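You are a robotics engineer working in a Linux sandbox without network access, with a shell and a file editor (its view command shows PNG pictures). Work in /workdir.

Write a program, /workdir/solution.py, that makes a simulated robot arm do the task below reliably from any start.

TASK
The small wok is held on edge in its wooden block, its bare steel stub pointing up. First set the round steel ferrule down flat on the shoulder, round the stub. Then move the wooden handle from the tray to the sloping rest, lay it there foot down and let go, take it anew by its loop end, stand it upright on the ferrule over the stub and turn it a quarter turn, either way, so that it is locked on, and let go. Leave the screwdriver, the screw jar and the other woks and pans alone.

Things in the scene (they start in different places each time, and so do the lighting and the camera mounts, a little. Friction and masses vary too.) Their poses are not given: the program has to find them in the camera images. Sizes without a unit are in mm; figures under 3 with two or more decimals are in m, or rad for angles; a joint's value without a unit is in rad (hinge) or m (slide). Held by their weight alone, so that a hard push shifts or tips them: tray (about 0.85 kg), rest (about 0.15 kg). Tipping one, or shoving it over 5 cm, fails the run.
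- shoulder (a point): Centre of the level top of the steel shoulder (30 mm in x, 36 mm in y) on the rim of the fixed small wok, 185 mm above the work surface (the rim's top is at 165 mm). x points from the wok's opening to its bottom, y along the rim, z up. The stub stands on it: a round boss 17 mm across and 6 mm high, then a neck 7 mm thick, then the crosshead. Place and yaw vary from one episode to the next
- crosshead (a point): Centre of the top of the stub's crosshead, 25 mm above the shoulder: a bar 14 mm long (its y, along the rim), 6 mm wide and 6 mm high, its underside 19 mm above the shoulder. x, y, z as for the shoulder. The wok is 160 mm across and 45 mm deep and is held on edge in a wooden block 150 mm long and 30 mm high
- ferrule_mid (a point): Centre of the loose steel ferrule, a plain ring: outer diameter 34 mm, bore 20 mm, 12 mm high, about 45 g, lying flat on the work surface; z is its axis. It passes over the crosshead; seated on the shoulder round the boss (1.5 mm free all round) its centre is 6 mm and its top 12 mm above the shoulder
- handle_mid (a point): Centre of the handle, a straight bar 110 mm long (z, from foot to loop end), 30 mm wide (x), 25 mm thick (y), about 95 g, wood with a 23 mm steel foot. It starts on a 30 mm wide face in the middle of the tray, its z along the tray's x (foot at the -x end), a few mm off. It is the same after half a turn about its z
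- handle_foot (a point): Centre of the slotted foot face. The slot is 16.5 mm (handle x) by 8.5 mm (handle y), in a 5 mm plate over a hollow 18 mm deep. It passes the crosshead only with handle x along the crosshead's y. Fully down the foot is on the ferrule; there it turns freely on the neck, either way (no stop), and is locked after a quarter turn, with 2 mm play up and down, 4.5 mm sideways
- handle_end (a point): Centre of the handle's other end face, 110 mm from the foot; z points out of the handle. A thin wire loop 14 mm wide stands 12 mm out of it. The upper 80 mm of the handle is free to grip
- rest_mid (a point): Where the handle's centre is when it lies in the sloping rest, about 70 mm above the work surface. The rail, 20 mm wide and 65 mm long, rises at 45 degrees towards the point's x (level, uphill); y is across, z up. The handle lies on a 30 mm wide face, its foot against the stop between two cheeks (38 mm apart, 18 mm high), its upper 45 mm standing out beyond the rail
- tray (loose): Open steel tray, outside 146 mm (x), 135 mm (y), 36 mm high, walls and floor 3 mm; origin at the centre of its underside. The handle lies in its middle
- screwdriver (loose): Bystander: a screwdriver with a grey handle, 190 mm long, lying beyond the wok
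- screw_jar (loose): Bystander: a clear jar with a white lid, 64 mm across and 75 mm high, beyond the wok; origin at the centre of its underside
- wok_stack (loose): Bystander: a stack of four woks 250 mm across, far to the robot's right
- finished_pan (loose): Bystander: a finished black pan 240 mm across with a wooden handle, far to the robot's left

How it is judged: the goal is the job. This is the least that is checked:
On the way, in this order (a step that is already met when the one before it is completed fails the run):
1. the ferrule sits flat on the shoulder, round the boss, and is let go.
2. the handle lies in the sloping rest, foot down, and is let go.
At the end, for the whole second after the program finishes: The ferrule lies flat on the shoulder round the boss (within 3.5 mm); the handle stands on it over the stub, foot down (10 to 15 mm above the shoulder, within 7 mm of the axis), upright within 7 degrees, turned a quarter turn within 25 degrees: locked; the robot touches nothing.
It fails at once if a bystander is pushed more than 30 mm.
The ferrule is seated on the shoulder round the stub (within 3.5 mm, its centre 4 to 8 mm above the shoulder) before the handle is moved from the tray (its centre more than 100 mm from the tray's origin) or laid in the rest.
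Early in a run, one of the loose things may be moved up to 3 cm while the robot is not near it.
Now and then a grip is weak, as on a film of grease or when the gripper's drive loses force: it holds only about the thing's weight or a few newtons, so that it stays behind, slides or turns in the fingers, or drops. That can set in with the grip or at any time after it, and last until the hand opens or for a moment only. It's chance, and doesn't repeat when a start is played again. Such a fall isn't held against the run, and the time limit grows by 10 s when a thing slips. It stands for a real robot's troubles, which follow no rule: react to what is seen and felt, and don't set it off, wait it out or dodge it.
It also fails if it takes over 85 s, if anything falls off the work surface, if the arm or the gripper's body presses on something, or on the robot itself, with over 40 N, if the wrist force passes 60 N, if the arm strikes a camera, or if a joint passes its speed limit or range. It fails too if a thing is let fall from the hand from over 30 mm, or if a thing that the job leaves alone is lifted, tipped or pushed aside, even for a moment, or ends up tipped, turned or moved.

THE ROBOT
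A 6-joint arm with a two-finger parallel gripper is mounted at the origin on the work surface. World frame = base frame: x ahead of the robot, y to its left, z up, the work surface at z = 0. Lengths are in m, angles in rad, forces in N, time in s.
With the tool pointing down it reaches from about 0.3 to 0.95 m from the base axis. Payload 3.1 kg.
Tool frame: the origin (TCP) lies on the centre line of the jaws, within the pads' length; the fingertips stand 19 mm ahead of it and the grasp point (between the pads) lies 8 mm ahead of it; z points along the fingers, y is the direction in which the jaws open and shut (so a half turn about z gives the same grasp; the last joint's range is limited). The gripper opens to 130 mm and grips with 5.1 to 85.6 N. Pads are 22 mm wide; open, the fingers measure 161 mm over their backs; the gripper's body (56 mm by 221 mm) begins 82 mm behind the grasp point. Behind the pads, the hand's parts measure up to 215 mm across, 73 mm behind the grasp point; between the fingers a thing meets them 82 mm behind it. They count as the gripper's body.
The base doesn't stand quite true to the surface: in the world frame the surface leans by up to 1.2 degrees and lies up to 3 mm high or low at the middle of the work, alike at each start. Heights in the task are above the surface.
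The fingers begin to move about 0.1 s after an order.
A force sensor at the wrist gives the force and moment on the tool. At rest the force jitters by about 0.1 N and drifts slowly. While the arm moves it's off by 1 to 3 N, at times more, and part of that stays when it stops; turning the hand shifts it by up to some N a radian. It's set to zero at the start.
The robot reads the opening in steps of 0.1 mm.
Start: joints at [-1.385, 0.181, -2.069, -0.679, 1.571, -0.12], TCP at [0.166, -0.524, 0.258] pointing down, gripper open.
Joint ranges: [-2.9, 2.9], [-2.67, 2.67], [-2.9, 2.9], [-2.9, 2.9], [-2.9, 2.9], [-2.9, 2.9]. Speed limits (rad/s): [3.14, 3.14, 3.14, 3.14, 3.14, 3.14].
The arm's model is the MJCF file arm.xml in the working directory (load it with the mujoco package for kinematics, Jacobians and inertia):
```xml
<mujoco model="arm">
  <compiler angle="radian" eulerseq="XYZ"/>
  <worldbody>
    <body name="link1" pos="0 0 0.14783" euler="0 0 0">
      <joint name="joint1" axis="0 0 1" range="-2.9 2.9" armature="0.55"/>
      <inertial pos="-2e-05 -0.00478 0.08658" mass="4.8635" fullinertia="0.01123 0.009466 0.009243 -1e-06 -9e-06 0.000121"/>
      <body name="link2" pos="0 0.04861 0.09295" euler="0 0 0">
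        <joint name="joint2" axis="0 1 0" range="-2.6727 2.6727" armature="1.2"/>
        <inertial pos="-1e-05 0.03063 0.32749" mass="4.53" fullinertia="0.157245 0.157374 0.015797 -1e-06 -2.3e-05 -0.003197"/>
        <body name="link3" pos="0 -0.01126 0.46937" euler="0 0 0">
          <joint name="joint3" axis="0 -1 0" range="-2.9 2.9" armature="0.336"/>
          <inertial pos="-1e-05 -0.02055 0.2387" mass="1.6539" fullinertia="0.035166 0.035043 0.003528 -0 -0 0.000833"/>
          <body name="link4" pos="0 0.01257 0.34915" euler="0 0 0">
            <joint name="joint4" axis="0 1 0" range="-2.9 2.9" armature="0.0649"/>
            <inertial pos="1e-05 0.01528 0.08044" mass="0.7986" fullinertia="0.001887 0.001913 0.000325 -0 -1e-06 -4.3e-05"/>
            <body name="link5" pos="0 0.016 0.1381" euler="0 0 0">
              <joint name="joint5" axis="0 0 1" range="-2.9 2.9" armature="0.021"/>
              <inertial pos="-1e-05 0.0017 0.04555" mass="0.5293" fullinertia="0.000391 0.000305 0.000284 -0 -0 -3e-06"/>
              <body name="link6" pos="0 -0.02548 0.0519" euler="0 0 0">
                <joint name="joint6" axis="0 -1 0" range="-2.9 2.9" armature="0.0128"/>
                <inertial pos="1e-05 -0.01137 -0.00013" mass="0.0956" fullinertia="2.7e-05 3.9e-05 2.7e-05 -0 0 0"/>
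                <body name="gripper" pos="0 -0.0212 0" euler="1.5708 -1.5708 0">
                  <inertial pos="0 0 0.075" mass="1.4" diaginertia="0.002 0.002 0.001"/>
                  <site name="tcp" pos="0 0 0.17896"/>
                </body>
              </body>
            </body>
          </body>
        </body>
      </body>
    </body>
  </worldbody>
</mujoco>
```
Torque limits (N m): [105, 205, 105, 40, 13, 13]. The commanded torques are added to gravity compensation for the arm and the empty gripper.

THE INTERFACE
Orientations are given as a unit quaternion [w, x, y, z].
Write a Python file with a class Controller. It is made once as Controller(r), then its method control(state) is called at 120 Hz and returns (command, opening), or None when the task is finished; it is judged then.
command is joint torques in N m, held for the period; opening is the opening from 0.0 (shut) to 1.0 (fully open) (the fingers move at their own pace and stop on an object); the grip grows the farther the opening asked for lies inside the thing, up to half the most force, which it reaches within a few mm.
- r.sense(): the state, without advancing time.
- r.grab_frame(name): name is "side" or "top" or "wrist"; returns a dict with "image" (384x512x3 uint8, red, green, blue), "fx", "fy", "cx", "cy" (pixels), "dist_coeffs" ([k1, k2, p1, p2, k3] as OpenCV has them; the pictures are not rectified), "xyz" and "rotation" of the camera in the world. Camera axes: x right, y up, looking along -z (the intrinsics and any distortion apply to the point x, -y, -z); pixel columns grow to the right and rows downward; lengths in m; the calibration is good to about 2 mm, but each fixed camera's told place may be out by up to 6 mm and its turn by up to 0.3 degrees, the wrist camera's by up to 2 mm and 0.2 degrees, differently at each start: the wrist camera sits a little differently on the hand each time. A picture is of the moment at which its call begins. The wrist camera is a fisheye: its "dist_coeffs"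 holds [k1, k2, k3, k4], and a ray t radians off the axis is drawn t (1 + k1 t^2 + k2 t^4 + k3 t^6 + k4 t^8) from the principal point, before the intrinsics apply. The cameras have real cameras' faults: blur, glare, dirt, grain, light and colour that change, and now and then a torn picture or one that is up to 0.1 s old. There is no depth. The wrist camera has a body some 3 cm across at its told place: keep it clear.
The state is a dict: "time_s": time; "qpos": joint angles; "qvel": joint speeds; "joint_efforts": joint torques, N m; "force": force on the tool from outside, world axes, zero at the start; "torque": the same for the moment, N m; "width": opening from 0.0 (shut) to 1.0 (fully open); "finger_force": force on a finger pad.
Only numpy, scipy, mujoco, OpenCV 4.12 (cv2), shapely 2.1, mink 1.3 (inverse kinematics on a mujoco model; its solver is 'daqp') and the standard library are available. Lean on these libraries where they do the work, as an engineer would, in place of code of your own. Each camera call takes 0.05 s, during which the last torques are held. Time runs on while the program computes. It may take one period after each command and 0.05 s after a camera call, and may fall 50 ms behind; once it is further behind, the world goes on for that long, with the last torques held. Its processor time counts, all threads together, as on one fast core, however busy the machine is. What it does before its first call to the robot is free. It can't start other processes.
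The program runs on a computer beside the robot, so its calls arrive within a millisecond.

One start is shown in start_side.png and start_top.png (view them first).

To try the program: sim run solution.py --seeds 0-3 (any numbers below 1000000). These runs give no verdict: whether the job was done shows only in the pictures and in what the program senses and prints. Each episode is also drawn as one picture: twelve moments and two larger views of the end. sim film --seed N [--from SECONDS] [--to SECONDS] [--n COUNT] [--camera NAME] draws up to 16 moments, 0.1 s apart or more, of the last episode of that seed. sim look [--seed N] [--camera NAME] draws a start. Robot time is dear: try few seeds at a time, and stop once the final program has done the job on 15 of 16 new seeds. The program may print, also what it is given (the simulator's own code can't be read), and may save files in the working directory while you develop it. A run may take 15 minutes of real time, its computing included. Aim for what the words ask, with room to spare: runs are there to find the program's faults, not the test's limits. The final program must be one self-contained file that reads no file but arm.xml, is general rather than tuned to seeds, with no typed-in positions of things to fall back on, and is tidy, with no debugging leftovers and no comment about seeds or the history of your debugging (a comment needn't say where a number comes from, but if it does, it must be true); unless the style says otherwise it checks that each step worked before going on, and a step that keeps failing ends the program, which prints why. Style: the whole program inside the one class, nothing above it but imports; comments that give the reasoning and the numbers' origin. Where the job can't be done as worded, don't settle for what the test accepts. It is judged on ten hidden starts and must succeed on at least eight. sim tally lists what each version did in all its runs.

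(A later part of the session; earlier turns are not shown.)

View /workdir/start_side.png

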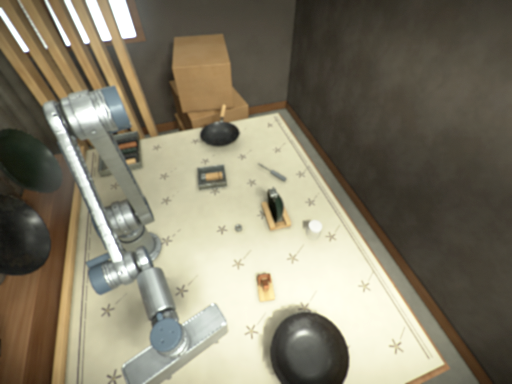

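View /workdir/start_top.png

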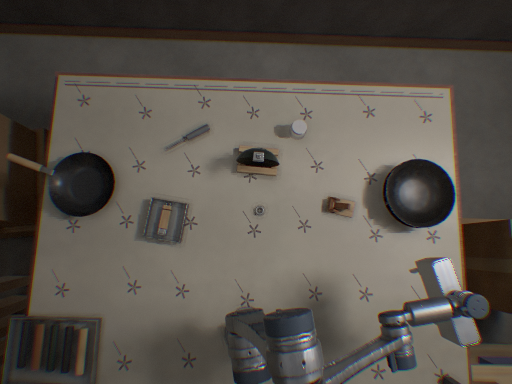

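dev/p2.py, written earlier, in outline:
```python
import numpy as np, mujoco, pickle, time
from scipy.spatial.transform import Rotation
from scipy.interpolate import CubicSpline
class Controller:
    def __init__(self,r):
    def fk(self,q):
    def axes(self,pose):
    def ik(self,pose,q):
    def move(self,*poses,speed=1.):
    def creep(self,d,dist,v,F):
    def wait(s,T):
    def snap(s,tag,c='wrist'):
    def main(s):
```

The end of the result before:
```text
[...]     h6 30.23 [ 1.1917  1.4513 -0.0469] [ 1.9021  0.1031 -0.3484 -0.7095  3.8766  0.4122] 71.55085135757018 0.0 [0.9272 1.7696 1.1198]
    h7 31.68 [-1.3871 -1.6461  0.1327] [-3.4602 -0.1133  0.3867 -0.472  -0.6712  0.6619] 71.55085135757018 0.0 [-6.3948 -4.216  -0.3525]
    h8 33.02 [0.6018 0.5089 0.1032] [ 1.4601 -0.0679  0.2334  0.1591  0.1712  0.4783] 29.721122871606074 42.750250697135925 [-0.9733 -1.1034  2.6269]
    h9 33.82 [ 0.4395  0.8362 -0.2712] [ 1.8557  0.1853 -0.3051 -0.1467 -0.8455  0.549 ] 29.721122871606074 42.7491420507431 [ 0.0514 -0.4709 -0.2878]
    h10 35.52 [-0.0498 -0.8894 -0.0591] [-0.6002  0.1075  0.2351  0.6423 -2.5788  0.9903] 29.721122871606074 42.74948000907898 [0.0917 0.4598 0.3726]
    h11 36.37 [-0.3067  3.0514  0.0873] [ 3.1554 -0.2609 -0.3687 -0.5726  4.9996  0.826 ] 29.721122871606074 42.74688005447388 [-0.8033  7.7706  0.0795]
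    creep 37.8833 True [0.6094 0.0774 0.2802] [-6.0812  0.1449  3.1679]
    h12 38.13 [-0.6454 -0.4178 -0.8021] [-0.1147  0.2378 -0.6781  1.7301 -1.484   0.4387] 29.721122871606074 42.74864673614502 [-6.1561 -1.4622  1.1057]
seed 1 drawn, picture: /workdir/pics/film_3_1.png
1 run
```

```bash
cd /workdir; cat > dev/plot.py <<'E'
import pickle,cv2,numpy as np,sys
L=np.array(pickle.load(open(sys.argv[1],'rb'))[1]);t0,t1=map(float,sys.argv[2:4]);L=L[(L[:,0]>t0)&(L[:,0]<t1)]
rows=[('e%d'%(j+1),(L[:,13+j]-L[:,1+j])*1e3) for j in range(6)]+[('tau1',L[:,31]),('vref1',L[:,19])]+[('F'+'xyz'[j],L[:,37+j]) for j in range(3)]+[('w',L[:,43]*130),('ff',L[:,44])]
H=85;im=np.full((H*len(rows),1500,3),255,'u1');x=(L[:,0]-t0)/(t1-t0)*1500
for t in np.arange(np.ceil(t0),t1): X=int((t-t0)/(t1-t0)*1500);cv2.line(im,(X,0),(X,9999),(220,220,220));cv2.putText(im,'%d'%t,(X,im.shape[0]-3),0,.4,(0,0,0))
for i,(n,y) in enumerate(rows):
    a,b=y.min(),y.max()+1e-9;Y=lambda y:H*(i+1)-4-(y-a)/(b-a)*(H-8)
    if a<0<b: cv2.line(im,(0,int(Y(0))),(1500,int(Y(0))),(200,200,255))
    cv2.polylines(im,[np.c_[x,Y(y)].astype('i4')],False,(150,0,0));cv2.putText(im,'%s %.2f..%.2f'%(n,a,b),(2,H*i+14),0,.45,(0,0,200))
cv2.imwrite('p.png',im)
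E
python dev/plot.py data/g2.pkl 5 16
cat > dev/sheet.py <<'E'
import pickle,cv2,numpy as np,sys
fr=pickle.load(open(sys.argv[1],'rb'))[0];tags=sys.argv[2:]
I=[cv2.putText(cv2.convertScaleAbs(cv2.resize(f['image'][110:250,186:326,::-1],(380,380),interpolation=cv2.INTER_CUBIC),alpha=1.6),f['tag'],(5,15),0,.5,(0,255,255)) for t in tags for f in fr if f['tag']==t]
while len(I)%4: I.append(I[0]*0)
cv2.imwrite('m.png',np.vstack([np.hstack(I[i:i+4]) for i in range(0,len(I),4)]))
E
python dev/sheet.py data/g2.pkl rest0 rest1 rest4 wok1 wok6 fer0 h1 h3 h4 h5 h6 h7 h8 h10 h11 h12
```

View /workdir/p.png

View /workdir/m.png

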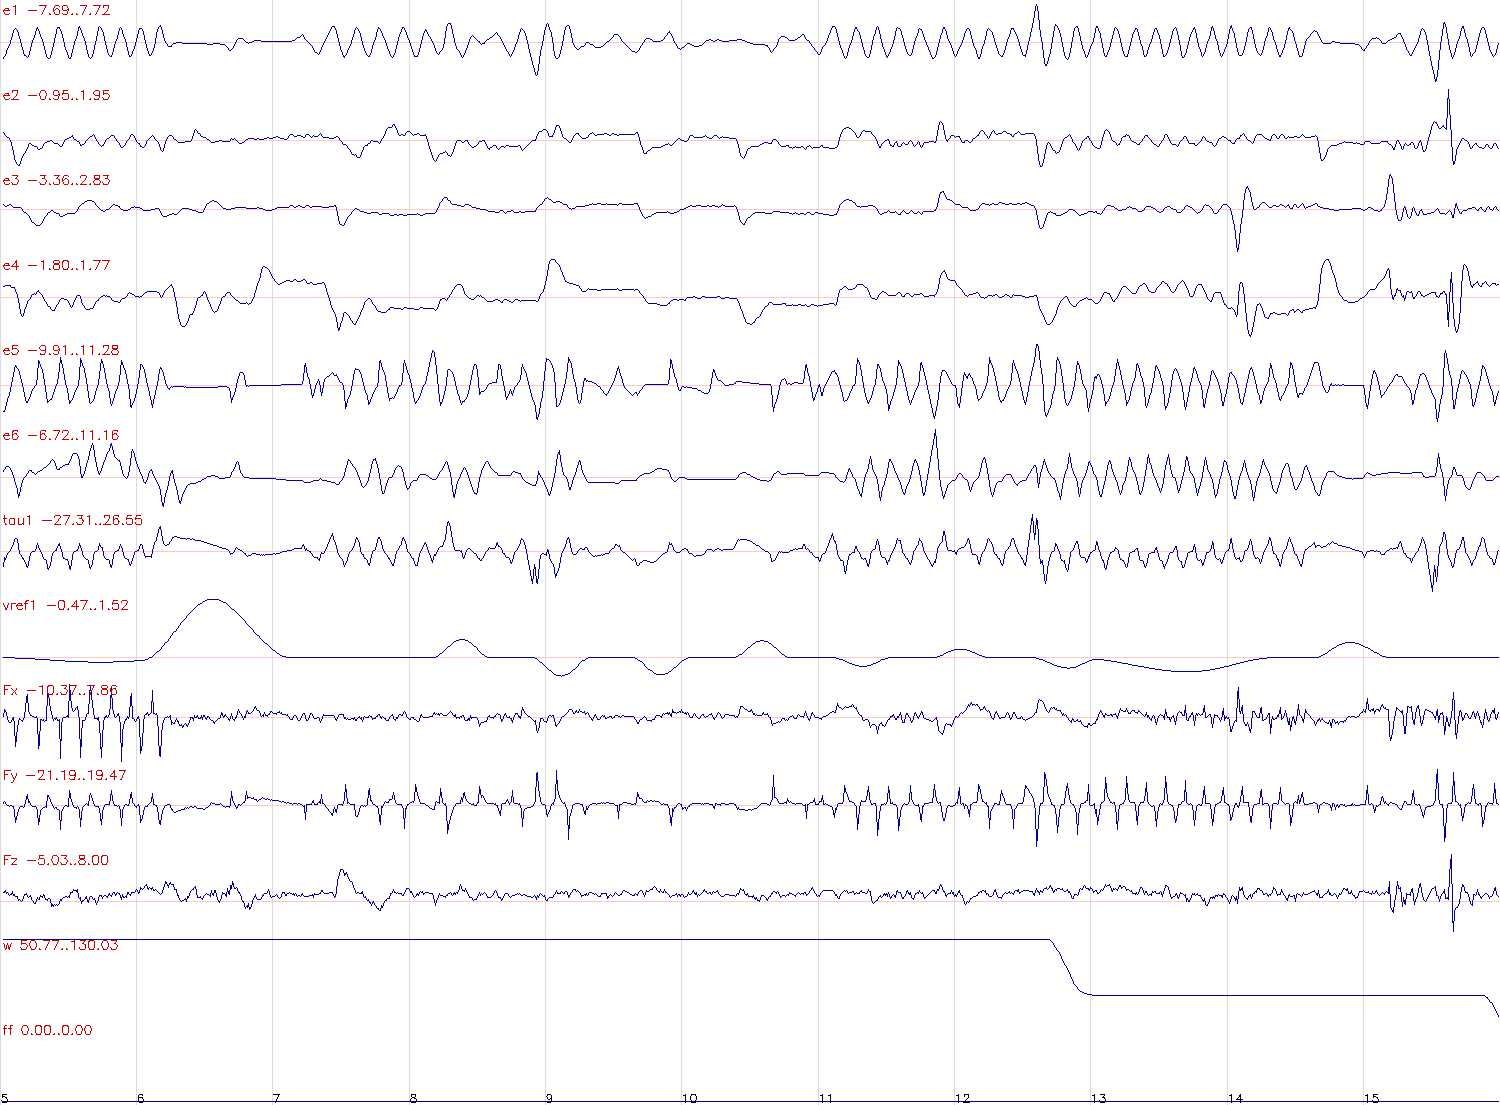

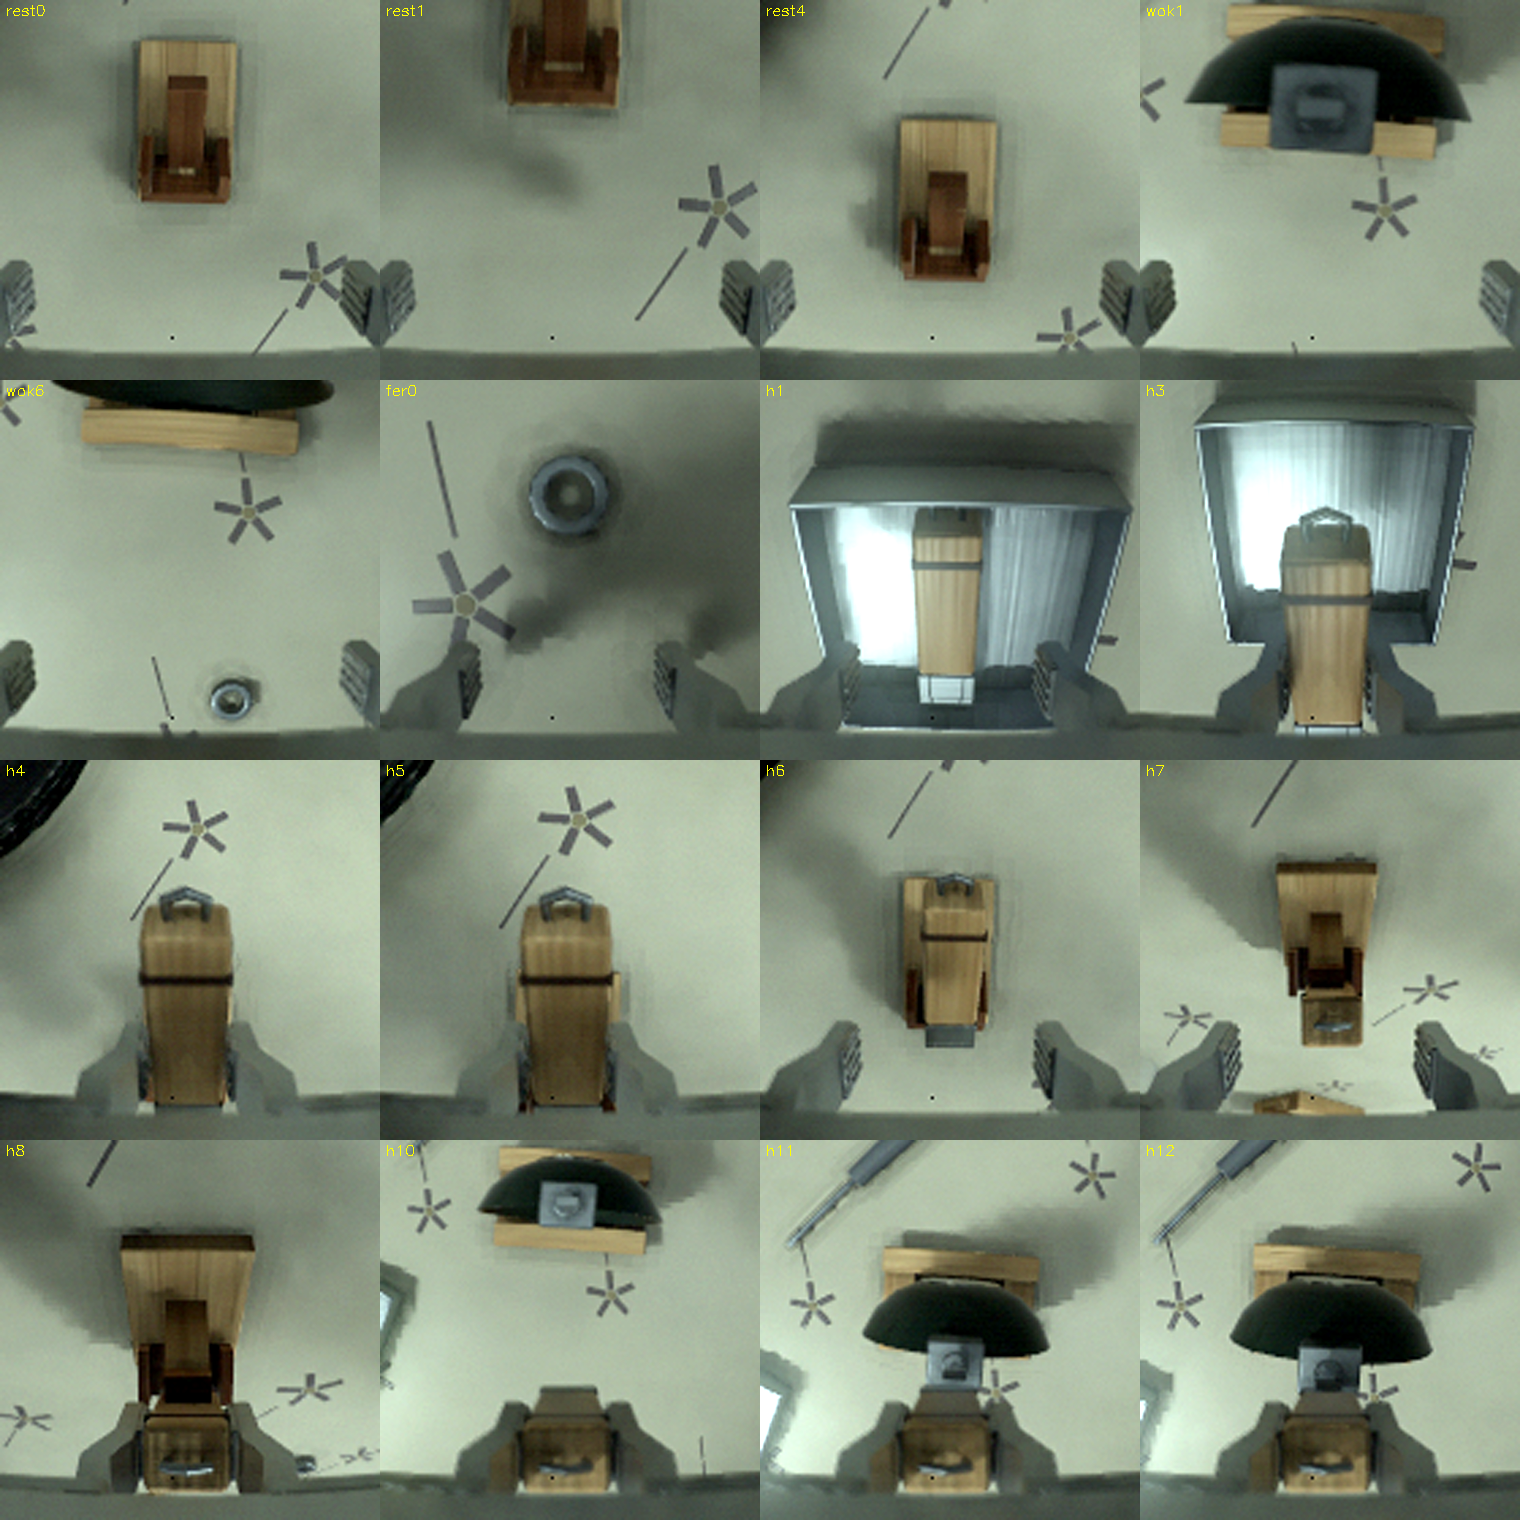

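```bash
cd /workdir; python - <<'E'
import pickle,numpy as np,cv2
np.set_printoptions(precision=2,suppress=True,linewidth=200)
L=np.array(pickle.load(open('data/g2.pkl','rb'))[1]);K=L[(L[:,0]>11.3)&(L[:,0]<11.75)]
for a,b in zip(K[:-1],K[1:]):
    dq=(b[1:7]-a[1:7])/(b[0]-a[0]);print('%.3f'%b[0],*[np.array([(b[1+j]-b[13+j])*1e3,(dq[j]-b[19+j])*1e2,(b[7+j]-b[19+j])*1e2,b[31+j]]) for j in (0,4,5)],b[38].round(1))
L=np.array(pickle.load(open('data/g_2525.pkl','rb'))[1])
for r in L[12:50]: print('%.3f'%r[0],*[np.array([(r[1+j]-L[0,1+j])*1e3,r[7+j]*1e2,r[31+j]]) for j in (0,1,2,4,5)])
E
```

```text
11.317 [-0.38  9.66  6.45 -4.7 ] [-3.42 17.71 15.01  0.27] [ 4.51  2.84 -4.4  -0.6 ] 3.0
11.325 [ 0.39  9.22  3.96 -4.89] [-1.76 19.92 13.38  0.15] [  3.02 -17.97 -11.31  -0.4 ] 2.3
11.333 [ 1.13  8.82  1.56 -5.18] [-0.12 19.76  9.   -0.09] [  1.7  -16.03  -8.2   -0.37] 2.5
11.342 [ 1.84  8.55 -1.87 -4.73] [ 1.45 18.76 -0.18 -0.26] [  0.58 -13.34  -4.8   -0.35] 2.3
11.350 [ 2.52  7.91 -4.58 -4.81] [ 2.95 18.    0.1  -0.45] [ -0.35 -11.43  -1.63  -0.34] 2.3
11.358 [ 2.95  4.89 -1.51 -8.47] [ 4.65 20.53  0.43 -0.65] [ -1.23 -10.95   0.8   -0.32] 6.0
11.367 [  3.04   0.96   0.46 -10.41] [ 4.97  3.77  2.55 -0.75] [ -2.26 -12.41   3.3   -0.28] 10.4
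11.375 [ 2.69 -4.77 -2.46 -7.53] [ 4.33 -7.63 -2.63 -0.55] [ -3.61 -16.7    6.37  -0.23] 4.6
11.383 [ 1.92 -9.76 -6.82 -2.37] [ 3.99 -4.12 -3.67 -0.5 ] [ -4.85 -15.43   3.5   -0.08] 2.5
11.392 [  1.04 -10.88  -7.49   0.55] [ 3.23 -9.11 -7.91 -0.3 ] [-3.51 15.56 15.19 -0.34] 0.6
11.400 [  0.07 -12.29  -4.8    1.37] [  2.22 -12.15  -7.03  -0.22] [-2.28 14.13 13.17 -0.37] 0.8
11.408 [ -0.96 -13.07  -1.31   1.91] [  0.95 -15.24  -4.39  -0.1 ] [-1.35 10.62  9.76 -0.36] 1.2
11.417 [ -2.05 -13.53   2.8    2.31] [ -0.54 -17.81  -0.11   0.27] [-0.69  7.31  7.16 -0.35] 1.4
11.425 [ -2.92 -11.28   1.26   6.31] [ -2.96 -29.07  -0.19   0.67] [-0.08  6.61  5.87 -0.36] -1.1
11.433 [-3.19 -4.02 -0.74  9.  ] [ -5.71 -33.17 -20.47   1.55] [ 0.91 11.12  3.89 -0.38] -15.7
11.442 [-3.04  1.26  1.2   7.61] [-5.62  1.05 -0.42  1.02] [ 2.22 14.98  0.85 -0.41] -9.7
11.450 [-2.29  8.24  4.84  3.24] [-5.1   6.23  2.62  0.9 ] [ 3.94 19.95 -2.86 -0.46] -4.6
11.458 [-1.3  11.17  7.32 -1.13] [-4.36  9.01  9.47  0.65] [ 5.41 16.9   1.13 -0.63] -1.3
11.467 [-0.37 10.44  5.58 -2.42] [-2.95 16.69 15.9   0.34] [  4.1  -16.2  -13.74  -0.3 ] 0.7
11.475 [ 0.5   9.77  4.35 -4.07] [-1.54 17.   15.05  0.19] [  2.76 -16.78 -11.35  -0.26] 0.7
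11.483 [ 1.32  9.3   0.95 -4.15] [-0.34 14.54 11.11  0.01] [  1.59 -14.74  -7.93  -0.24] 1.2
11.492 [ 2.09  8.67 -2.15 -4.46] [ 0.59 11.02  4.17 -0.13] [  0.6  -12.25  -4.87  -0.23] 1.0
11.500 [ 2.79  8.03 -3.69 -5.85] [ 1.29  8.38 -0.19 -0.19] [ -0.21 -10.16  -1.92  -0.17] 1.5
11.508 [ 2.94  1.48 -0.82 -8.98] [ 3.39 25.35 -0.2  -0.49] [ -1.29 -13.35   0.62   0.2 ] 2.6
11.517 [ 2.5  -5.43 -3.82 -6.2 ] [ 6.99 42.89 12.31 -1.28] [ -2.79 -18.06   0.17   0.41] 10.2
11.525 [ 2.19 -3.84 -3.55 -6.13] [  6.16 -10.02  -1.48  -0.87] [ -3.99 -14.5    4.8    0.42] 6.4
11.533 [ 1.59 -7.17 -5.24 -3.42] [  4.78 -16.67 -15.16  -0.37] [-4.06 -0.93  2.96  0.47] 1.1
11.542 [ 0.83 -9.06 -6.31 -0.27] [  3.83 -11.29 -12.05  -0.38] [-3.2  10.33  9.42  0.31] 1.5
11.550 [ 0.01 -9.88 -4.25  1.56] [  2.67 -14.01 -11.67  -0.28] [-2.35 10.23  8.64  0.28] 0.9
11.558 [ -0.86 -10.51  -0.3    2.36] [  1.59 -12.93  -9.62  -0.21] [-1.68  8.04  6.12  0.27] 0.9
11.567 [ -1.76 -10.7    0.88   4.61] [  0.58 -12.09  -6.36  -0.1 ] [-1.2   5.67  4.27  0.25] 0.8
11.575 [ -2.63 -10.54   2.42   6.34] [ -0.5  -12.99  -0.73   0.11] [-0.92  3.42  2.01  0.25] 0.4
11.583 [-2.95 -3.79 -0.18  9.51] [ -3.38 -34.71  -0.16   0.55] [-0.35  6.88  0.11  0.15] -1.1
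11.592 [-2.75  2.31  1.44  8.17] [ -6.65 -38.92 -18.78   1.45] [ 0.54 10.57  0.2  -0.12] -13.0
11.600 [-2.57  2.2   1.51  7.97] [-5.72 11.26  5.92  0.69] [ 1.29  9.   -0.09 -0.26] -3.5
11.608 [-1.98  7.08  4.95  4.08] [-4.9   9.89  9.62  0.53] [ 2.22 11.27  0.18 -0.36] -1.2
11.617 [-1.26  8.58  6.99  0.61] [-3.89 12.01 10.8   0.41] [ 3.05  9.82 -0.23 -0.42] -0.1
11.625 [-0.52  8.95  5.84 -1.13] [-2.66 14.79 13.16  0.23] [ 3.66  7.44 -4.94 -0.39] 0.8
11.633 [ 0.23  9.03  2.63 -2.02] [-1.46 14.46 10.66  0.16] [ 4.04  4.57 -7.41 -0.38] 1.0
11.642 [ 0.94  8.49 -0.03 -3.01] [-0.25 14.44  6.92 -0.03] [ 3.4  -7.7  -7.1  -0.36] 0.7
11.650 [ 1.61  8.02 -1.05 -4.62] [ 1.04 15.5  -0.05 -0.24] [  2.48 -11.05  -8.6   -0.28] 0.7
11.658 [ 2.21  7.23 -3.57 -4.83] [ 2.45 16.97  0.07 -0.46] [ 1.72 -9.15 -6.72 -0.26] 0.6
11.667 [ 2.54  4.01 -1.94 -7.31] [ 4.43 23.52 -0.01 -0.69] [ 0.99 -8.75 -4.21 -0.21] 2.4
11.675 [ 2.58  0.4  -0.22 -9.01] [ 5.48 12.77  5.95 -0.99] [ 0.16 -9.97 -0.26 -0.08] 10.8
11.683 [ 2.36 -2.69 -1.58 -7.72] [  4.55 -11.25  -5.93  -0.59] [ -0.79 -11.47  -0.04   0.18] 3.8
11.692 [ 1.75 -7.2  -5.11 -3.66] [ 4.   -6.58 -6.21 -0.55] [ -1.9  -13.14   0.1    0.33] 3.0
11.700 [ 1.04 -8.6  -6.51 -0.57] [  3.16 -10.13  -9.4   -0.38] [ -2.88 -11.81   0.11   0.41] 1.3
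11.708 [ 0.26 -9.39 -4.62  1.02] [  2.23 -11.21 -10.11  -0.27] [-3.68 -9.67  4.72  0.4 ] 0.7
11.717 [ -0.59 -10.07  -0.84   1.94] [ 1.42 -9.64 -7.84 -0.24] [-4.08 -4.79  2.89  0.47] 0.2
11.725 [ -1.46 -10.5    0.21   4.38] [ 0.72 -8.41 -5.58 -0.16] [-3.15 11.27 10.27  0.29] 0.4
11.733 [ -2.37 -10.98   2.97   5.34] [ 0.07 -7.89 -1.69 -0.06] [-2.31 10.14  7.97  0.28] 0.7
11.742 [-2.89 -6.17  0.17  9.21] [ -1.66 -20.55  -0.12   0.34] [-1.34 11.5   6.52  0.22] -1.5
0.300 [0.1  0.42 2.49] [ 0.01  0.01 -1.55] [ 0.01  0.04 -1.88] [-0.    0.23  0.14] [ 0.01 -0.13 -0.03]
0.308 [0.12 0.81 2.88] [ 0.02 -0.26 -1.75] [-0.01 -0.15 -2.12] [-0.02 -0.22  0.17] [-0.    0.14 -0.04]
0.317 [0.15 1.94 2.88] [ 0.05  0.01 -2.52] [-0.04  0.19 -2.66] [-0.02  0.02  0.16] [ 0.    0.04 -0.05]
0.325 [0.18 3.3  2.78] [ 0.08  0.19 -3.4 ] [-0.08 -0.07 -2.85] [-0.02 -0.02  0.15] [ 0.   -0.02 -0.06]
0.333 [0.22 3.76 3.38] [ 0.11  0.15 -4.07] [-0.11 -0.06 -3.33] [-0.01  0.12  0.17] [ 0.   -0.04 -0.07]
0.342 [0.27 5.37 3.28] [ 0.11 -0.18 -4.23] [-0.11 -0.05 -3.97] [-0.01 -0.18  0.17] [ 0.    0.03 -0.08]
0.350 [0.33 7.13 3.16] [ 0.1   0.01 -5.48] [-0.11 -1.38 -3.76] [-0.02 -0.05  0.16] [ 0.    0.23 -0.09]
0.358 [0.39 7.87 3.87] [ 0.06  0.09 -6.18] [-0.14 -0.61 -4.82] [-0.01  0.15  0.19] [ 0.    0.01 -0.11]
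0.367 [0.53 7.65 5.2 ] [ 0.01 -0.95 -5.88] [-0.2  -1.51 -5.31] [-0.16  0.27  0.27] [ 0.02  0.16 -0.12]
0.375 [1.   5.92 7.51] [-0.02 -0.97 -7.25] [-0.32 -2.65 -5.41] [-1.55 -0.16  0.45] [ 0.2   0.32 -0.14]
0.383 [1.8  8.68 6.34] [-0.09 -1.66 -7.18] [-0.55 -3.04 -6.  ] [-4.31  4.06  0.37] [ 0.49 -0.09 -0.16]
0.392 [ 2.65 10.68  6.31] [-0.25 -2.06 -7.99] [-0.95 -5.27 -5.44] [-6.07 -6.87  0.61] [ 0.62 -0.02 -0.18]
0.400 [ 3.45 10.82  6.53] [-0.5  -3.25 -7.74] [-1.53 -7.14 -5.28] [-4.99  4.54  0.41] [ 0.68  0.05 -0.2 ]
0.408 [ 4.56 12.15  6.31] [-0.79 -4.2  -7.56] [-2.19 -8.35 -5.37] [-4.8   3.81  0.41] [ 0.87  0.38 -0.23]
0.417 [ 5.81 14.75  5.37] [-1.15 -4.42 -8.37] [-2.96 -9.81 -5.08] [-4.68  0.09  0.41] [ 0.98 -0.04 -0.25]
0.425 [ 7.18 16.41  4.74] [-1.58 -5.62 -7.7 ] [ -3.86 -10.91  -5.27] [-4.49  1.43  0.35] [ 0.98 -0.05 -0.28]
0.433 [ 8.65 17.75  4.44] [-2.09 -6.44 -7.59] [ -4.87 -12.3   -5.2 ] [-4.41  0.75  0.35] [ 0.98 -0.02 -0.3 ]
0.442 [10.2  18.56  4.53] [-2.67 -6.89 -8.13] [ -6.   -14.09  -4.8 ] [-4.36  0.68  0.36] [ 0.99  0.43 -0.33]
0.450 [11.85 19.69  4.35] [-3.31 -8.29 -7.02] [ -7.2  -14.69  -5.28] [-4.34  0.04  0.36] [ 0.99  0.   -0.36]
0.458 [13.56 20.42  4.52] [-4.02 -8.24 -8.16] [ -8.52 -16.49  -4.7 ] [-4.33  0.15  0.37] [ 0.93 -2.67 -0.38]
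0.467 [15.35 21.7   4.32] [-4.78 -9.47 -7.06] [ -9.92 -16.48  -5.47] [-4.33  0.2   0.36] [ 0.7  -5.17 -0.39]
0.475 [17.22 22.59  4.38] [-5.6  -9.87 -7.65] [-11.4  -18.83  -4.71] [-4.32  0.02  0.38] [ 0.35 -7.26 -0.41]
0.483 [19.16 23.45  4.51] [ -6.49 -10.74  -6.96] [-13.   -18.8   -5.39] [-4.31 -0.02  0.39] [ -0.17 -10.17  -0.42]
0.492 [21.18 24.15  4.78] [ -7.43 -11.21  -7.26] [-14.67 -20.56  -4.98] [-4.31  0.16  0.41] [ -0.84 -12.96  -0.44]
0.500 [23.28 25.62  4.56] [ -8.41 -11.85  -6.94] [-16.44 -21.02  -5.26] [-4.33 -0.1   0.4 ] [ -1.65 -15.54  -0.46]
0.508 [25.47 26.52  4.7 ] [ -9.45 -12.45  -6.86] [-18.29 -22.31  -5.12] [-4.33  0.2   0.41] [ -2.94 -16.66  -0.48]
0.517 [27.75 27.21  5.05] [-10.52 -13.14  -6.58] [-20.24 -23.72  -5.1 ] [-4.33 -0.06  0.44] [ -4.7  -20.    -0.49]
0.525 [30.12 28.56  4.94] [-11.62 -13.4   -6.73] [-22.31 -24.64  -5.13] [-4.3   0.7   0.43] [ -6.73 -23.    -0.49]
0.533 [32.58 29.83  4.9 ] [-12.75 -13.57  -7.11] [-24.46 -26.21  -4.85] [-4.2   1.24  0.41] [ -8.99 -24.99  -0.51]
0.542 [35.15 30.9   5.04] [-13.92 -14.25  -6.57] [-26.73 -27.15  -5.16] [-4.08  1.43  0.42] [-11.46 -27.25  -0.52]
0.550 [37.81 31.97  5.19] [-15.11 -14.18  -7.28] [-29.09 -28.87  -4.71] [-3.93  1.64  0.43] [-14.14 -29.37  -0.53]
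0.558 [40.57 33.32  5.11] [-16.34 -14.94  -6.48] [-31.56 -29.44  -5.18] [-3.75  2.23  0.41] [-17.03 -31.7   -0.53]
0.567 [43.44 34.74  5.11] [-17.6  -14.8   -7.17] [-34.12 -31.06  -4.78] [-3.57  1.93  0.41] [-20.11 -33.56  -0.55]
0.575 [46.41 35.44  5.52] [-18.88 -15.48  -6.41] [-36.77 -31.59  -5.36] [-3.38  2.12  0.43] [-23.38 -35.57  -0.55]
0.583 [49.49 37.24  5.17] [-20.19 -15.81  -6.44] [-39.51 -33.31  -4.91] [-3.19  2.43  0.41] [-26.83 -37.52  -0.56]
0.592 [52.69 38.13  5.56] [-21.53 -15.95  -6.44] [-42.35 -34.    -5.18] [-2.98  2.08  0.43] [-30.44 -39.17  -0.57]
0.600 [56.01 39.57  5.5 ] [-22.88 -15.92  -6.83] [-45.29 -35.29  -4.89] [-2.79  2.04  0.43] [-34.22 -40.99  -0.58]
0.608 [59.43 41.15  5.31] [-24.24 -16.68  -6.01] [-48.32 -36.14  -5.06] [-2.59  2.25  0.41] [-38.16 -42.56  -0.59]
```

```bash
cd /workdir; python - <<'E'
import pickle,numpy as np,cv2
L=np.array(pickle.load(open('data/g_2525.pkl','rb'))[1]);L=L[L[:,0]<12]
dt=np.diff(L[:,0]);v=L[:,7:13];m=np.vstack([np.zeros(6),np.cumsum((v[1:]+v[:-1])/2*dt[:,None],0)]);gap=(m-(L[:,1:7]-L[0,1:7]))*1e3
rows=[]
for j in (0,1,2,3,4,5): rows+=[('gap%d'%(j+1),gap[:,j]),('e%d'%(j+1),(L[:,13+j]-L[:,1+j])*1e3)]
t0,t1=0,12
H=95;im=np.full((H*len(rows),1500,3),255,'u1');x=(L[:,0]-t0)/(t1-t0)*1500
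for i,(n,y) in enumerate(rows):
    a,b=y.min(),y.max()+1e-9;Y=lambda y:H*(i+1)-4-(y-a)/(b-a)*(H-8)
    if a<0<b: cv2.line(im,(0,int(Y(0))),(1500,int(Y(0))),(200,200,255))
    cv2.polylines(im,[np.c_[x,Y(y)].astype('i4')],False,(150,0,0));cv2.putText(im,'%s %.2f..%.2f'%(n,a,b),(2,H*i+14),0,.45,(0,0,200))
cv2.imwrite('p.png',im)
E
```

View /workdir/p.png

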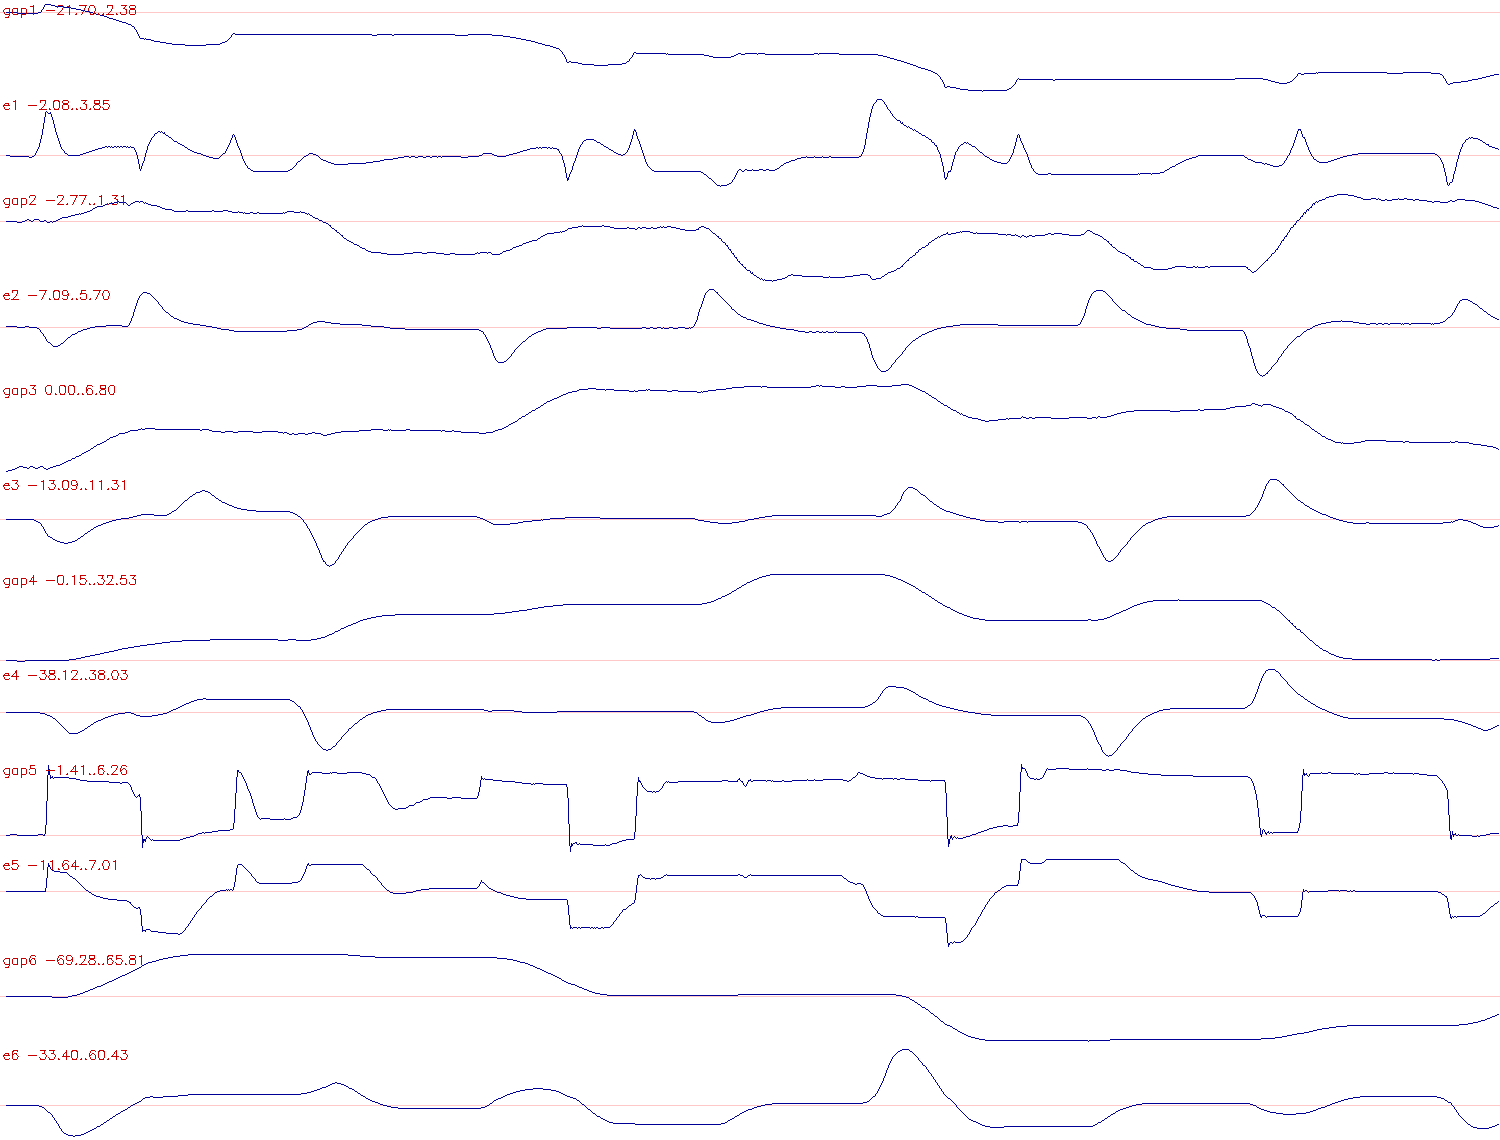

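```bash
cd /workdir; cat > dev/local.py <<'E'
import numpy as np,mujoco,re,sys
np.set_printoptions(precision=2,suppress=True,linewidth=200)
def plant(fs=1,lf=.25):
    x=open('arm.xml').read();gap=[3,3,3,5.5,5.5,5.5];F=np.array([1.9,5.3,3.4,1.1,.3,.29])*fs;D=[1.9,1.5,.7,.8,.6,.6]
    for j in range(6):
        m=re.search(r'<joint name="joint%d" axis="([^"]*)" range="[^"]*" armature="([^"]*)"/>'%(j+1),x)
        x=x.replace(m[0],f'<joint axis="{m[1]}" armature="{m[2]}" frictionloss="{F[j]*(1-lf)}" damping="{D[j]}" solimpfriction=".99 .999 .001" solreffriction=".004 1"/><joint axis="{m[1]}" armature="{float(m[2])*.02}" range="{-gap[j]/2e3} {gap[j]/2e3}" solreflimit=".004 1" frictionloss="{F[j]*lf}" solimpfriction=".99 .999 .001" solreffriction=".004 1"/>')
    x=x.replace('<worldbody>','<option timestep="0.00083333333" integrator="implicitfast"/><worldbody>')
    return mujoco.MjModel.from_xml_string(x)
class Robot:
    def __init__(s,fs=1,lf=.25):
        s.m=plant(fs,lf);s.d=mujoco.MjData(s.m);s.d.qpos[::2]=[-1.385,0.181,-2.069,-0.679,1.571,-0.12];s.tau=np.zeros(6);s.a=mujoco.MjModel.from_xml_path('arm.xml');s.ad=mujoco.MjData(s.a);s.rng=np.random.default_rng(0);s.acc=np.zeros(3)
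    def sense(s):
        d=s.d;return dict(time_s=d.time,qpos=d.qpos[::2]+d.qpos[1::2]+s.rng.normal(0,1e-5,6),qvel=d.qvel[::2]+s.rng.normal(0,.0015,6),force=s.acc.copy(),torque=np.zeros(3),width=1.,finger_force=0.)
    def step(s,n=1):
        for k in range(n):
            s.ad.qpos[:]=s.d.qpos[::2]+s.d.qpos[1::2];mujoco.mj_forward(s.a,s.ad);s.d.qfrc_applied[::2]=s.tau+s.ad.qfrc_bias
            J=np.zeros((3,12));mujoco.mj_jacSite(s.m,s.d,J,None,0);v0=J@s.d.qvel
            mujoco.mj_step(s.m,s.d,10);mujoco.mj_jacSite(s.m,s.d,J,None,0);s.acc=-(J@s.d.qvel-v0)*120
    def grab_frame(s,c): s.step(6);return {}
E
cat > dev/tune.py <<'E'
import sys;sys.path.insert(0,'dev')
from local import *
import p2
from scipy.spatial.transform import Rotation
class C(p2.Controller):
    def main(s):
        P=lambda p,off,yaw,pitch=0: np.r_[np.array(p)+Rotation.from_euler('z',yaw).apply(off),yaw,pitch]
        rest=np.array([.4131,-.3367,.0698]);ry=-2;wok=np.array([.610,.078,.183]);s.res=[];s.res2=[]
        for p in [P(rest,(-.07,0,.07),ry),P(rest,(-.13,0,.03),ry),P(rest,(.03,0,.03),ry,-.78),P(wok,(-.07,0,.06),.3),P(wok,(-.07,.06,0),.3),P(wok,(0,0,.06),.3),P(wok,(0,.002,.06),.3),P(wok,(.002,0,.06),.3),P(wok,(0,0,.03),.3)]:
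            yield from s.move(p);yield from s.wait(.15);s.res.append(np.linalg.norm(s.fk(s.st['qpos'])[0]-p[:3])*1e3);s.r.grab_frame('w');yield;yield from s.wait(.3);s.res2.append(np.linalg.norm(s.fk(s.st['qpos'])[0]-p[:3])*1e3)
    def control(s,st):
        s.st=st
        if s.gen is None:
            s.gen=s.main(); s.q_ref=np.array(st['qpos']); s.v_ref=np.zeros(6); s.a_ref=np.zeros(6);p,R=s.fk(s.q_ref);s.pose=np.r_[p,np.arctan2(R[1,0],R[0,0]),0];s.ql=s.q_ref.copy();s.tl=-1
        try: next(s.gen)
        except StopIteration: return None
        s.st=st=s.r.sense(); q=np.array(st['qpos']); v=np.array(st['qvel']);m,d=s.model,s.data
        vl=(q-s.ql)/(st['time_s']-s.tl)+s.a_ref*s.DT/2;s.ql=q;s.tl=st['time_s']
        d.qpos[:]=q; d.qvel[:]=0; mujoco.mj_forward(m,d); g=d.qfrc_bias.copy()
        d.qvel[:]=s.v_ref; mujoco.mj_forward(m,d); ff=np.zeros(6); mujoco.mj_mulM(m,d,ff,s.a_ref)
        e=s.q_ref-q;dry=np.array([1.9,3.6,2.5,1.1,.3,.29])+.075*abs(g)*[0,1,1,0,0,0];k=s.k;rot=m.dof_armature
        kp=rot*k['kp']
        s.integral=np.clip(s.integral+k['ki']*kp*e*s.DT,-dry,dry)
        tau=ff+d.qfrc_bias-g+kp*e+rot*k['kd']*(s.v_ref-v)+rot*k['kl']*(s.v_ref-vl)+s.integral+k['fc']*dry*np.tanh(s.v_ref/.01)*1+k['fe']*dry*np.tanh(e/k['e0'])*(1-abs(np.tanh(s.v_ref/.01)))+np.array([1.9,1.5,.7,.8,.5,.6])*s.v_ref
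        s.log.append(np.r_[st['time_s'],q,v,s.q_ref,s.v_ref,s.a_ref,tau,st['force'],st['torque'],st['width'],st['finger_force']])
        return tau,s.opening
def run(k,fs=1,lf=.25):
    r=Robot(fs,lf);c=C(r);c.k=k
    while (o:=c.control(r.sense())) is not None: r.tau=o[0];r.step()
    L=np.array(c.log);still=abs(L[:,19:25]).max(1)<1e-6
    return np.mean(c.res),np.mean(c.res2),np.max(c.res2),L[still,37:40].std(),abs(L[:,13:19]-L[:,1:7]).max()*1e3
if __name__=='__main__':
  from multiprocessing import Pool
  import itertools
  K=[dict(kp=kp,kd=kd,kl=kl,ki=ki,fc=.85,fe=fe,e0=.0005) for kp in (2000,3500,5000) for kd,kl in ((130,0),(130,40),(170,0),(170,40),(100,70)) for ki in (3,8) for fe in (0,.4,.7)]
  R=Pool(4).starmap(run,[(k,fs,lf) for k in K for fs,lf in ((1,.25),(.8,.12))]);R=np.array(R).reshape(len(K),2,-1)
  for i in np.argsort(R[:,:,1].mean(1)+R[:,:,3].mean(1)*.5)[:25]: print(K[i],*R[i])
  print(run(dict(kp=5000,kd=132,kl=0,ki=6,fc=.85,fe=.85,e0=.001)))
E
OMP_NUM_THREADS=1 python dev/tune.py
```

```text
{'kp': 3500, 'kd': 170, 'kl': 40, 'ki': 8, 'fc': 0.85, 'fe': 0.4, 'e0': 0.0005} [0.2146 0.1369 0.2215 0.0575 6.5113] [0.3142 0.1487 0.2192 0.2474 6.6264]
{'kp': 3500, 'kd': 100, 'kl': 70, 'ki': 8, 'fc': 0.85, 'fe': 0.4, 'e0': 0.0005} [0.2111 0.1518 0.2177 0.0889 5.9921] [0.2864 0.1582 0.2149 0.2407 6.2735]
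{'kp': 3500, 'kd': 170, 'kl': 40, 'ki': 3, 'fc': 0.85, 'fe': 0.7, 'e0': 0.0005} [0.2229 0.18   0.3511 0.0489 5.8316] [0.2582 0.165  0.3639 0.2466 5.9822]
{'kp': 3500, 'kd': 170, 'kl': 0, 'ki': 8, 'fc': 0.85, 'fe': 0, 'e0': 0.0005} [0.2522 0.1912 0.3063 0.0463 7.7323] [0.3432 0.1905 0.305  0.2321 7.8209]
{'kp': 3500, 'kd': 170, 'kl': 40, 'ki': 8, 'fc': 0.85, 'fe': 0, 'e0': 0.0005} [0.2828 0.1839 0.2882 0.0459 6.8951] [0.2832 0.1955 0.2931 0.2429 7.0495]
{'kp': 3500, 'kd': 100, 'kl': 70, 'ki': 8, 'fc': 0.85, 'fe': 0, 'e0': 0.0005} [0.2471 0.1847 0.255  0.0678 6.3339] [0.276  0.1994 0.2609 0.2206 6.7023]
{'kp': 3500, 'kd': 130, 'kl': 40, 'ki': 8, 'fc': 0.85, 'fe': 0, 'e0': 0.0005} [0.2422 0.1959 0.286  0.0499 6.9767] [0.2577 0.1897 0.2612 0.2389 7.1294]
{'kp': 5000, 'kd': 100, 'kl': 70, 'ki': 8, 'fc': 0.85, 'fe': 0, 'e0': 0.0005} [0.2325 0.1475 0.2464 0.061  6.5341] [0.35   0.1914 0.5527 0.324  6.5082]
{'kp': 2000, 'kd': 170, 'kl': 40, 'ki': 8, 'fc': 0.85, 'fe': 0.7, 'e0': 0.0005} [0.2383 0.2006 0.3256 0.0478 6.1244] [0.3155 0.2073 0.4087 0.2039 6.2555]
{'kp': 2000, 'kd': 100, 'kl': 70, 'ki': 8, 'fc': 0.85, 'fe': 0.7, 'e0': 0.0005} [0.2707 0.1869 0.3021 0.057  5.7389] [0.2846 0.218  0.4282 0.2177 5.9111]
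{'kp': 3500, 'kd': 130, 'kl': 40, 'ki': 3, 'fc': 0.85, 'fe': 0.7, 'e0': 0.0005} [0.2302 0.1901 0.3895 0.0581 6.0881] [0.3847 0.1755 0.3987 0.3148 5.9351]
{'kp': 2000, 'kd': 130, 'kl': 40, 'ki': 8, 'fc': 0.85, 'fe': 0.7, 'e0': 0.0005} [0.274  0.1937 0.3163 0.055  5.9449] [0.3378 0.2278 0.4487 0.2174 5.9129]
{'kp': 3500, 'kd': 170, 'kl': 40, 'ki': 3, 'fc': 0.85, 'fe': 0.4, 'e0': 0.0005} [0.2709 0.2226 0.428  0.047  6.1429] [0.2458 0.1992 0.4299 0.2257 6.0644]
{'kp': 3500, 'kd': 130, 'kl': 40, 'ki': 8, 'fc': 0.85, 'fe': 0.7, 'e0': 0.0005} [0.2145 0.1416 0.2143 0.0511 6.3689] [0.5171 0.1645 0.2792 0.455  6.2405]
{'kp': 5000, 'kd': 170, 'kl': 40, 'ki': 3, 'fc': 0.85, 'fe': 0, 'e0': 0.0005} [0.2471 0.2055 0.434  0.0501 6.5057] [0.2551 0.203  0.5088 0.2539 6.4603]
{'kp': 5000, 'kd': 170, 'kl': 40, 'ki': 8, 'fc': 0.85, 'fe': 0, 'e0': 0.0005} [0.2127 0.1325 0.2036 0.0555 7.0127] [0.4988 0.1783 0.5519 0.4563 7.2832]
{'kp': 2000, 'kd': 170, 'kl': 40, 'ki': 8, 'fc': 0.85, 'fe': 0.4, 'e0': 0.0005} [0.2725 0.2201 0.3459 0.0458 6.2782] [0.4039 0.2432 0.4609 0.1653 6.6514]
{'kp': 3500, 'kd': 130, 'kl': 40, 'ki': 3, 'fc': 0.85, 'fe': 0.4, 'e0': 0.0005} [0.2586 0.2248 0.5174 0.0506 6.1595] [0.2545 0.2017 0.4997 0.2417 5.9549]
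{'kp': 5000, 'kd': 130, 'kl': 40, 'ki': 3, 'fc': 0.85, 'fe': 0, 'e0': 0.0005} [0.2453 0.2097 0.5013 0.0623 6.5047] [0.2473 0.2222 0.599  0.2327 6.5403]
{'kp': 2000, 'kd': 100, 'kl': 70, 'ki': 8, 'fc': 0.85, 'fe': 0.4, 'e0': 0.0005} [0.2868 0.2211 0.3416 0.0509 6.1472] [0.3996 0.2372 0.5307 0.1993 6.2336]
{'kp': 3500, 'kd': 170, 'kl': 0, 'ki': 3, 'fc': 0.85, 'fe': 0.4, 'e0': 0.0005} [0.2631 0.2249 0.5061 0.0512 6.9472] [0.3371 0.2328 0.4994 0.2019 7.0787]
{'kp': 3500, 'kd': 100, 'kl': 70, 'ki': 8, 'fc': 0.85, 'fe': 0.7, 'e0': 0.0005} [0.1974 0.1409 0.2064 0.059  5.9456] [0.3918 0.2524 0.9629 0.3262 5.7221]
{'kp': 2000, 'kd': 130, 'kl': 0, 'ki': 8, 'fc': 0.85, 'fe': 0.4, 'e0': 0.0005} [0.3576 0.2459 0.4336 0.0583 7.4505] [0.4727 0.2455 0.4097 0.1312 7.5773]
{'kp': 2000, 'kd': 130, 'kl': 40, 'ki': 8, 'fc': 0.85, 'fe': 0.4, 'e0': 0.0005} [0.2984 0.2288 0.3554 0.0477 6.2623] [0.3883 0.2568 0.4877 0.1626 6.4391]
{'kp': 2000, 'kd': 130, 'kl': 0, 'ki': 3, 'fc': 0.85, 'fe': 0.7, 'e0': 0.0005} [0.315  0.2517 0.4641 0.0587 6.3928] [0.3052 0.2365 0.4243 0.1493 6.615 ]
(np.float64(0.3753902226463689), np.float64(0.18629791947809515), np.float64(0.3489340001215616), np.float64(0.15726220594702003), np.float64(6.5352675797001325))
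```

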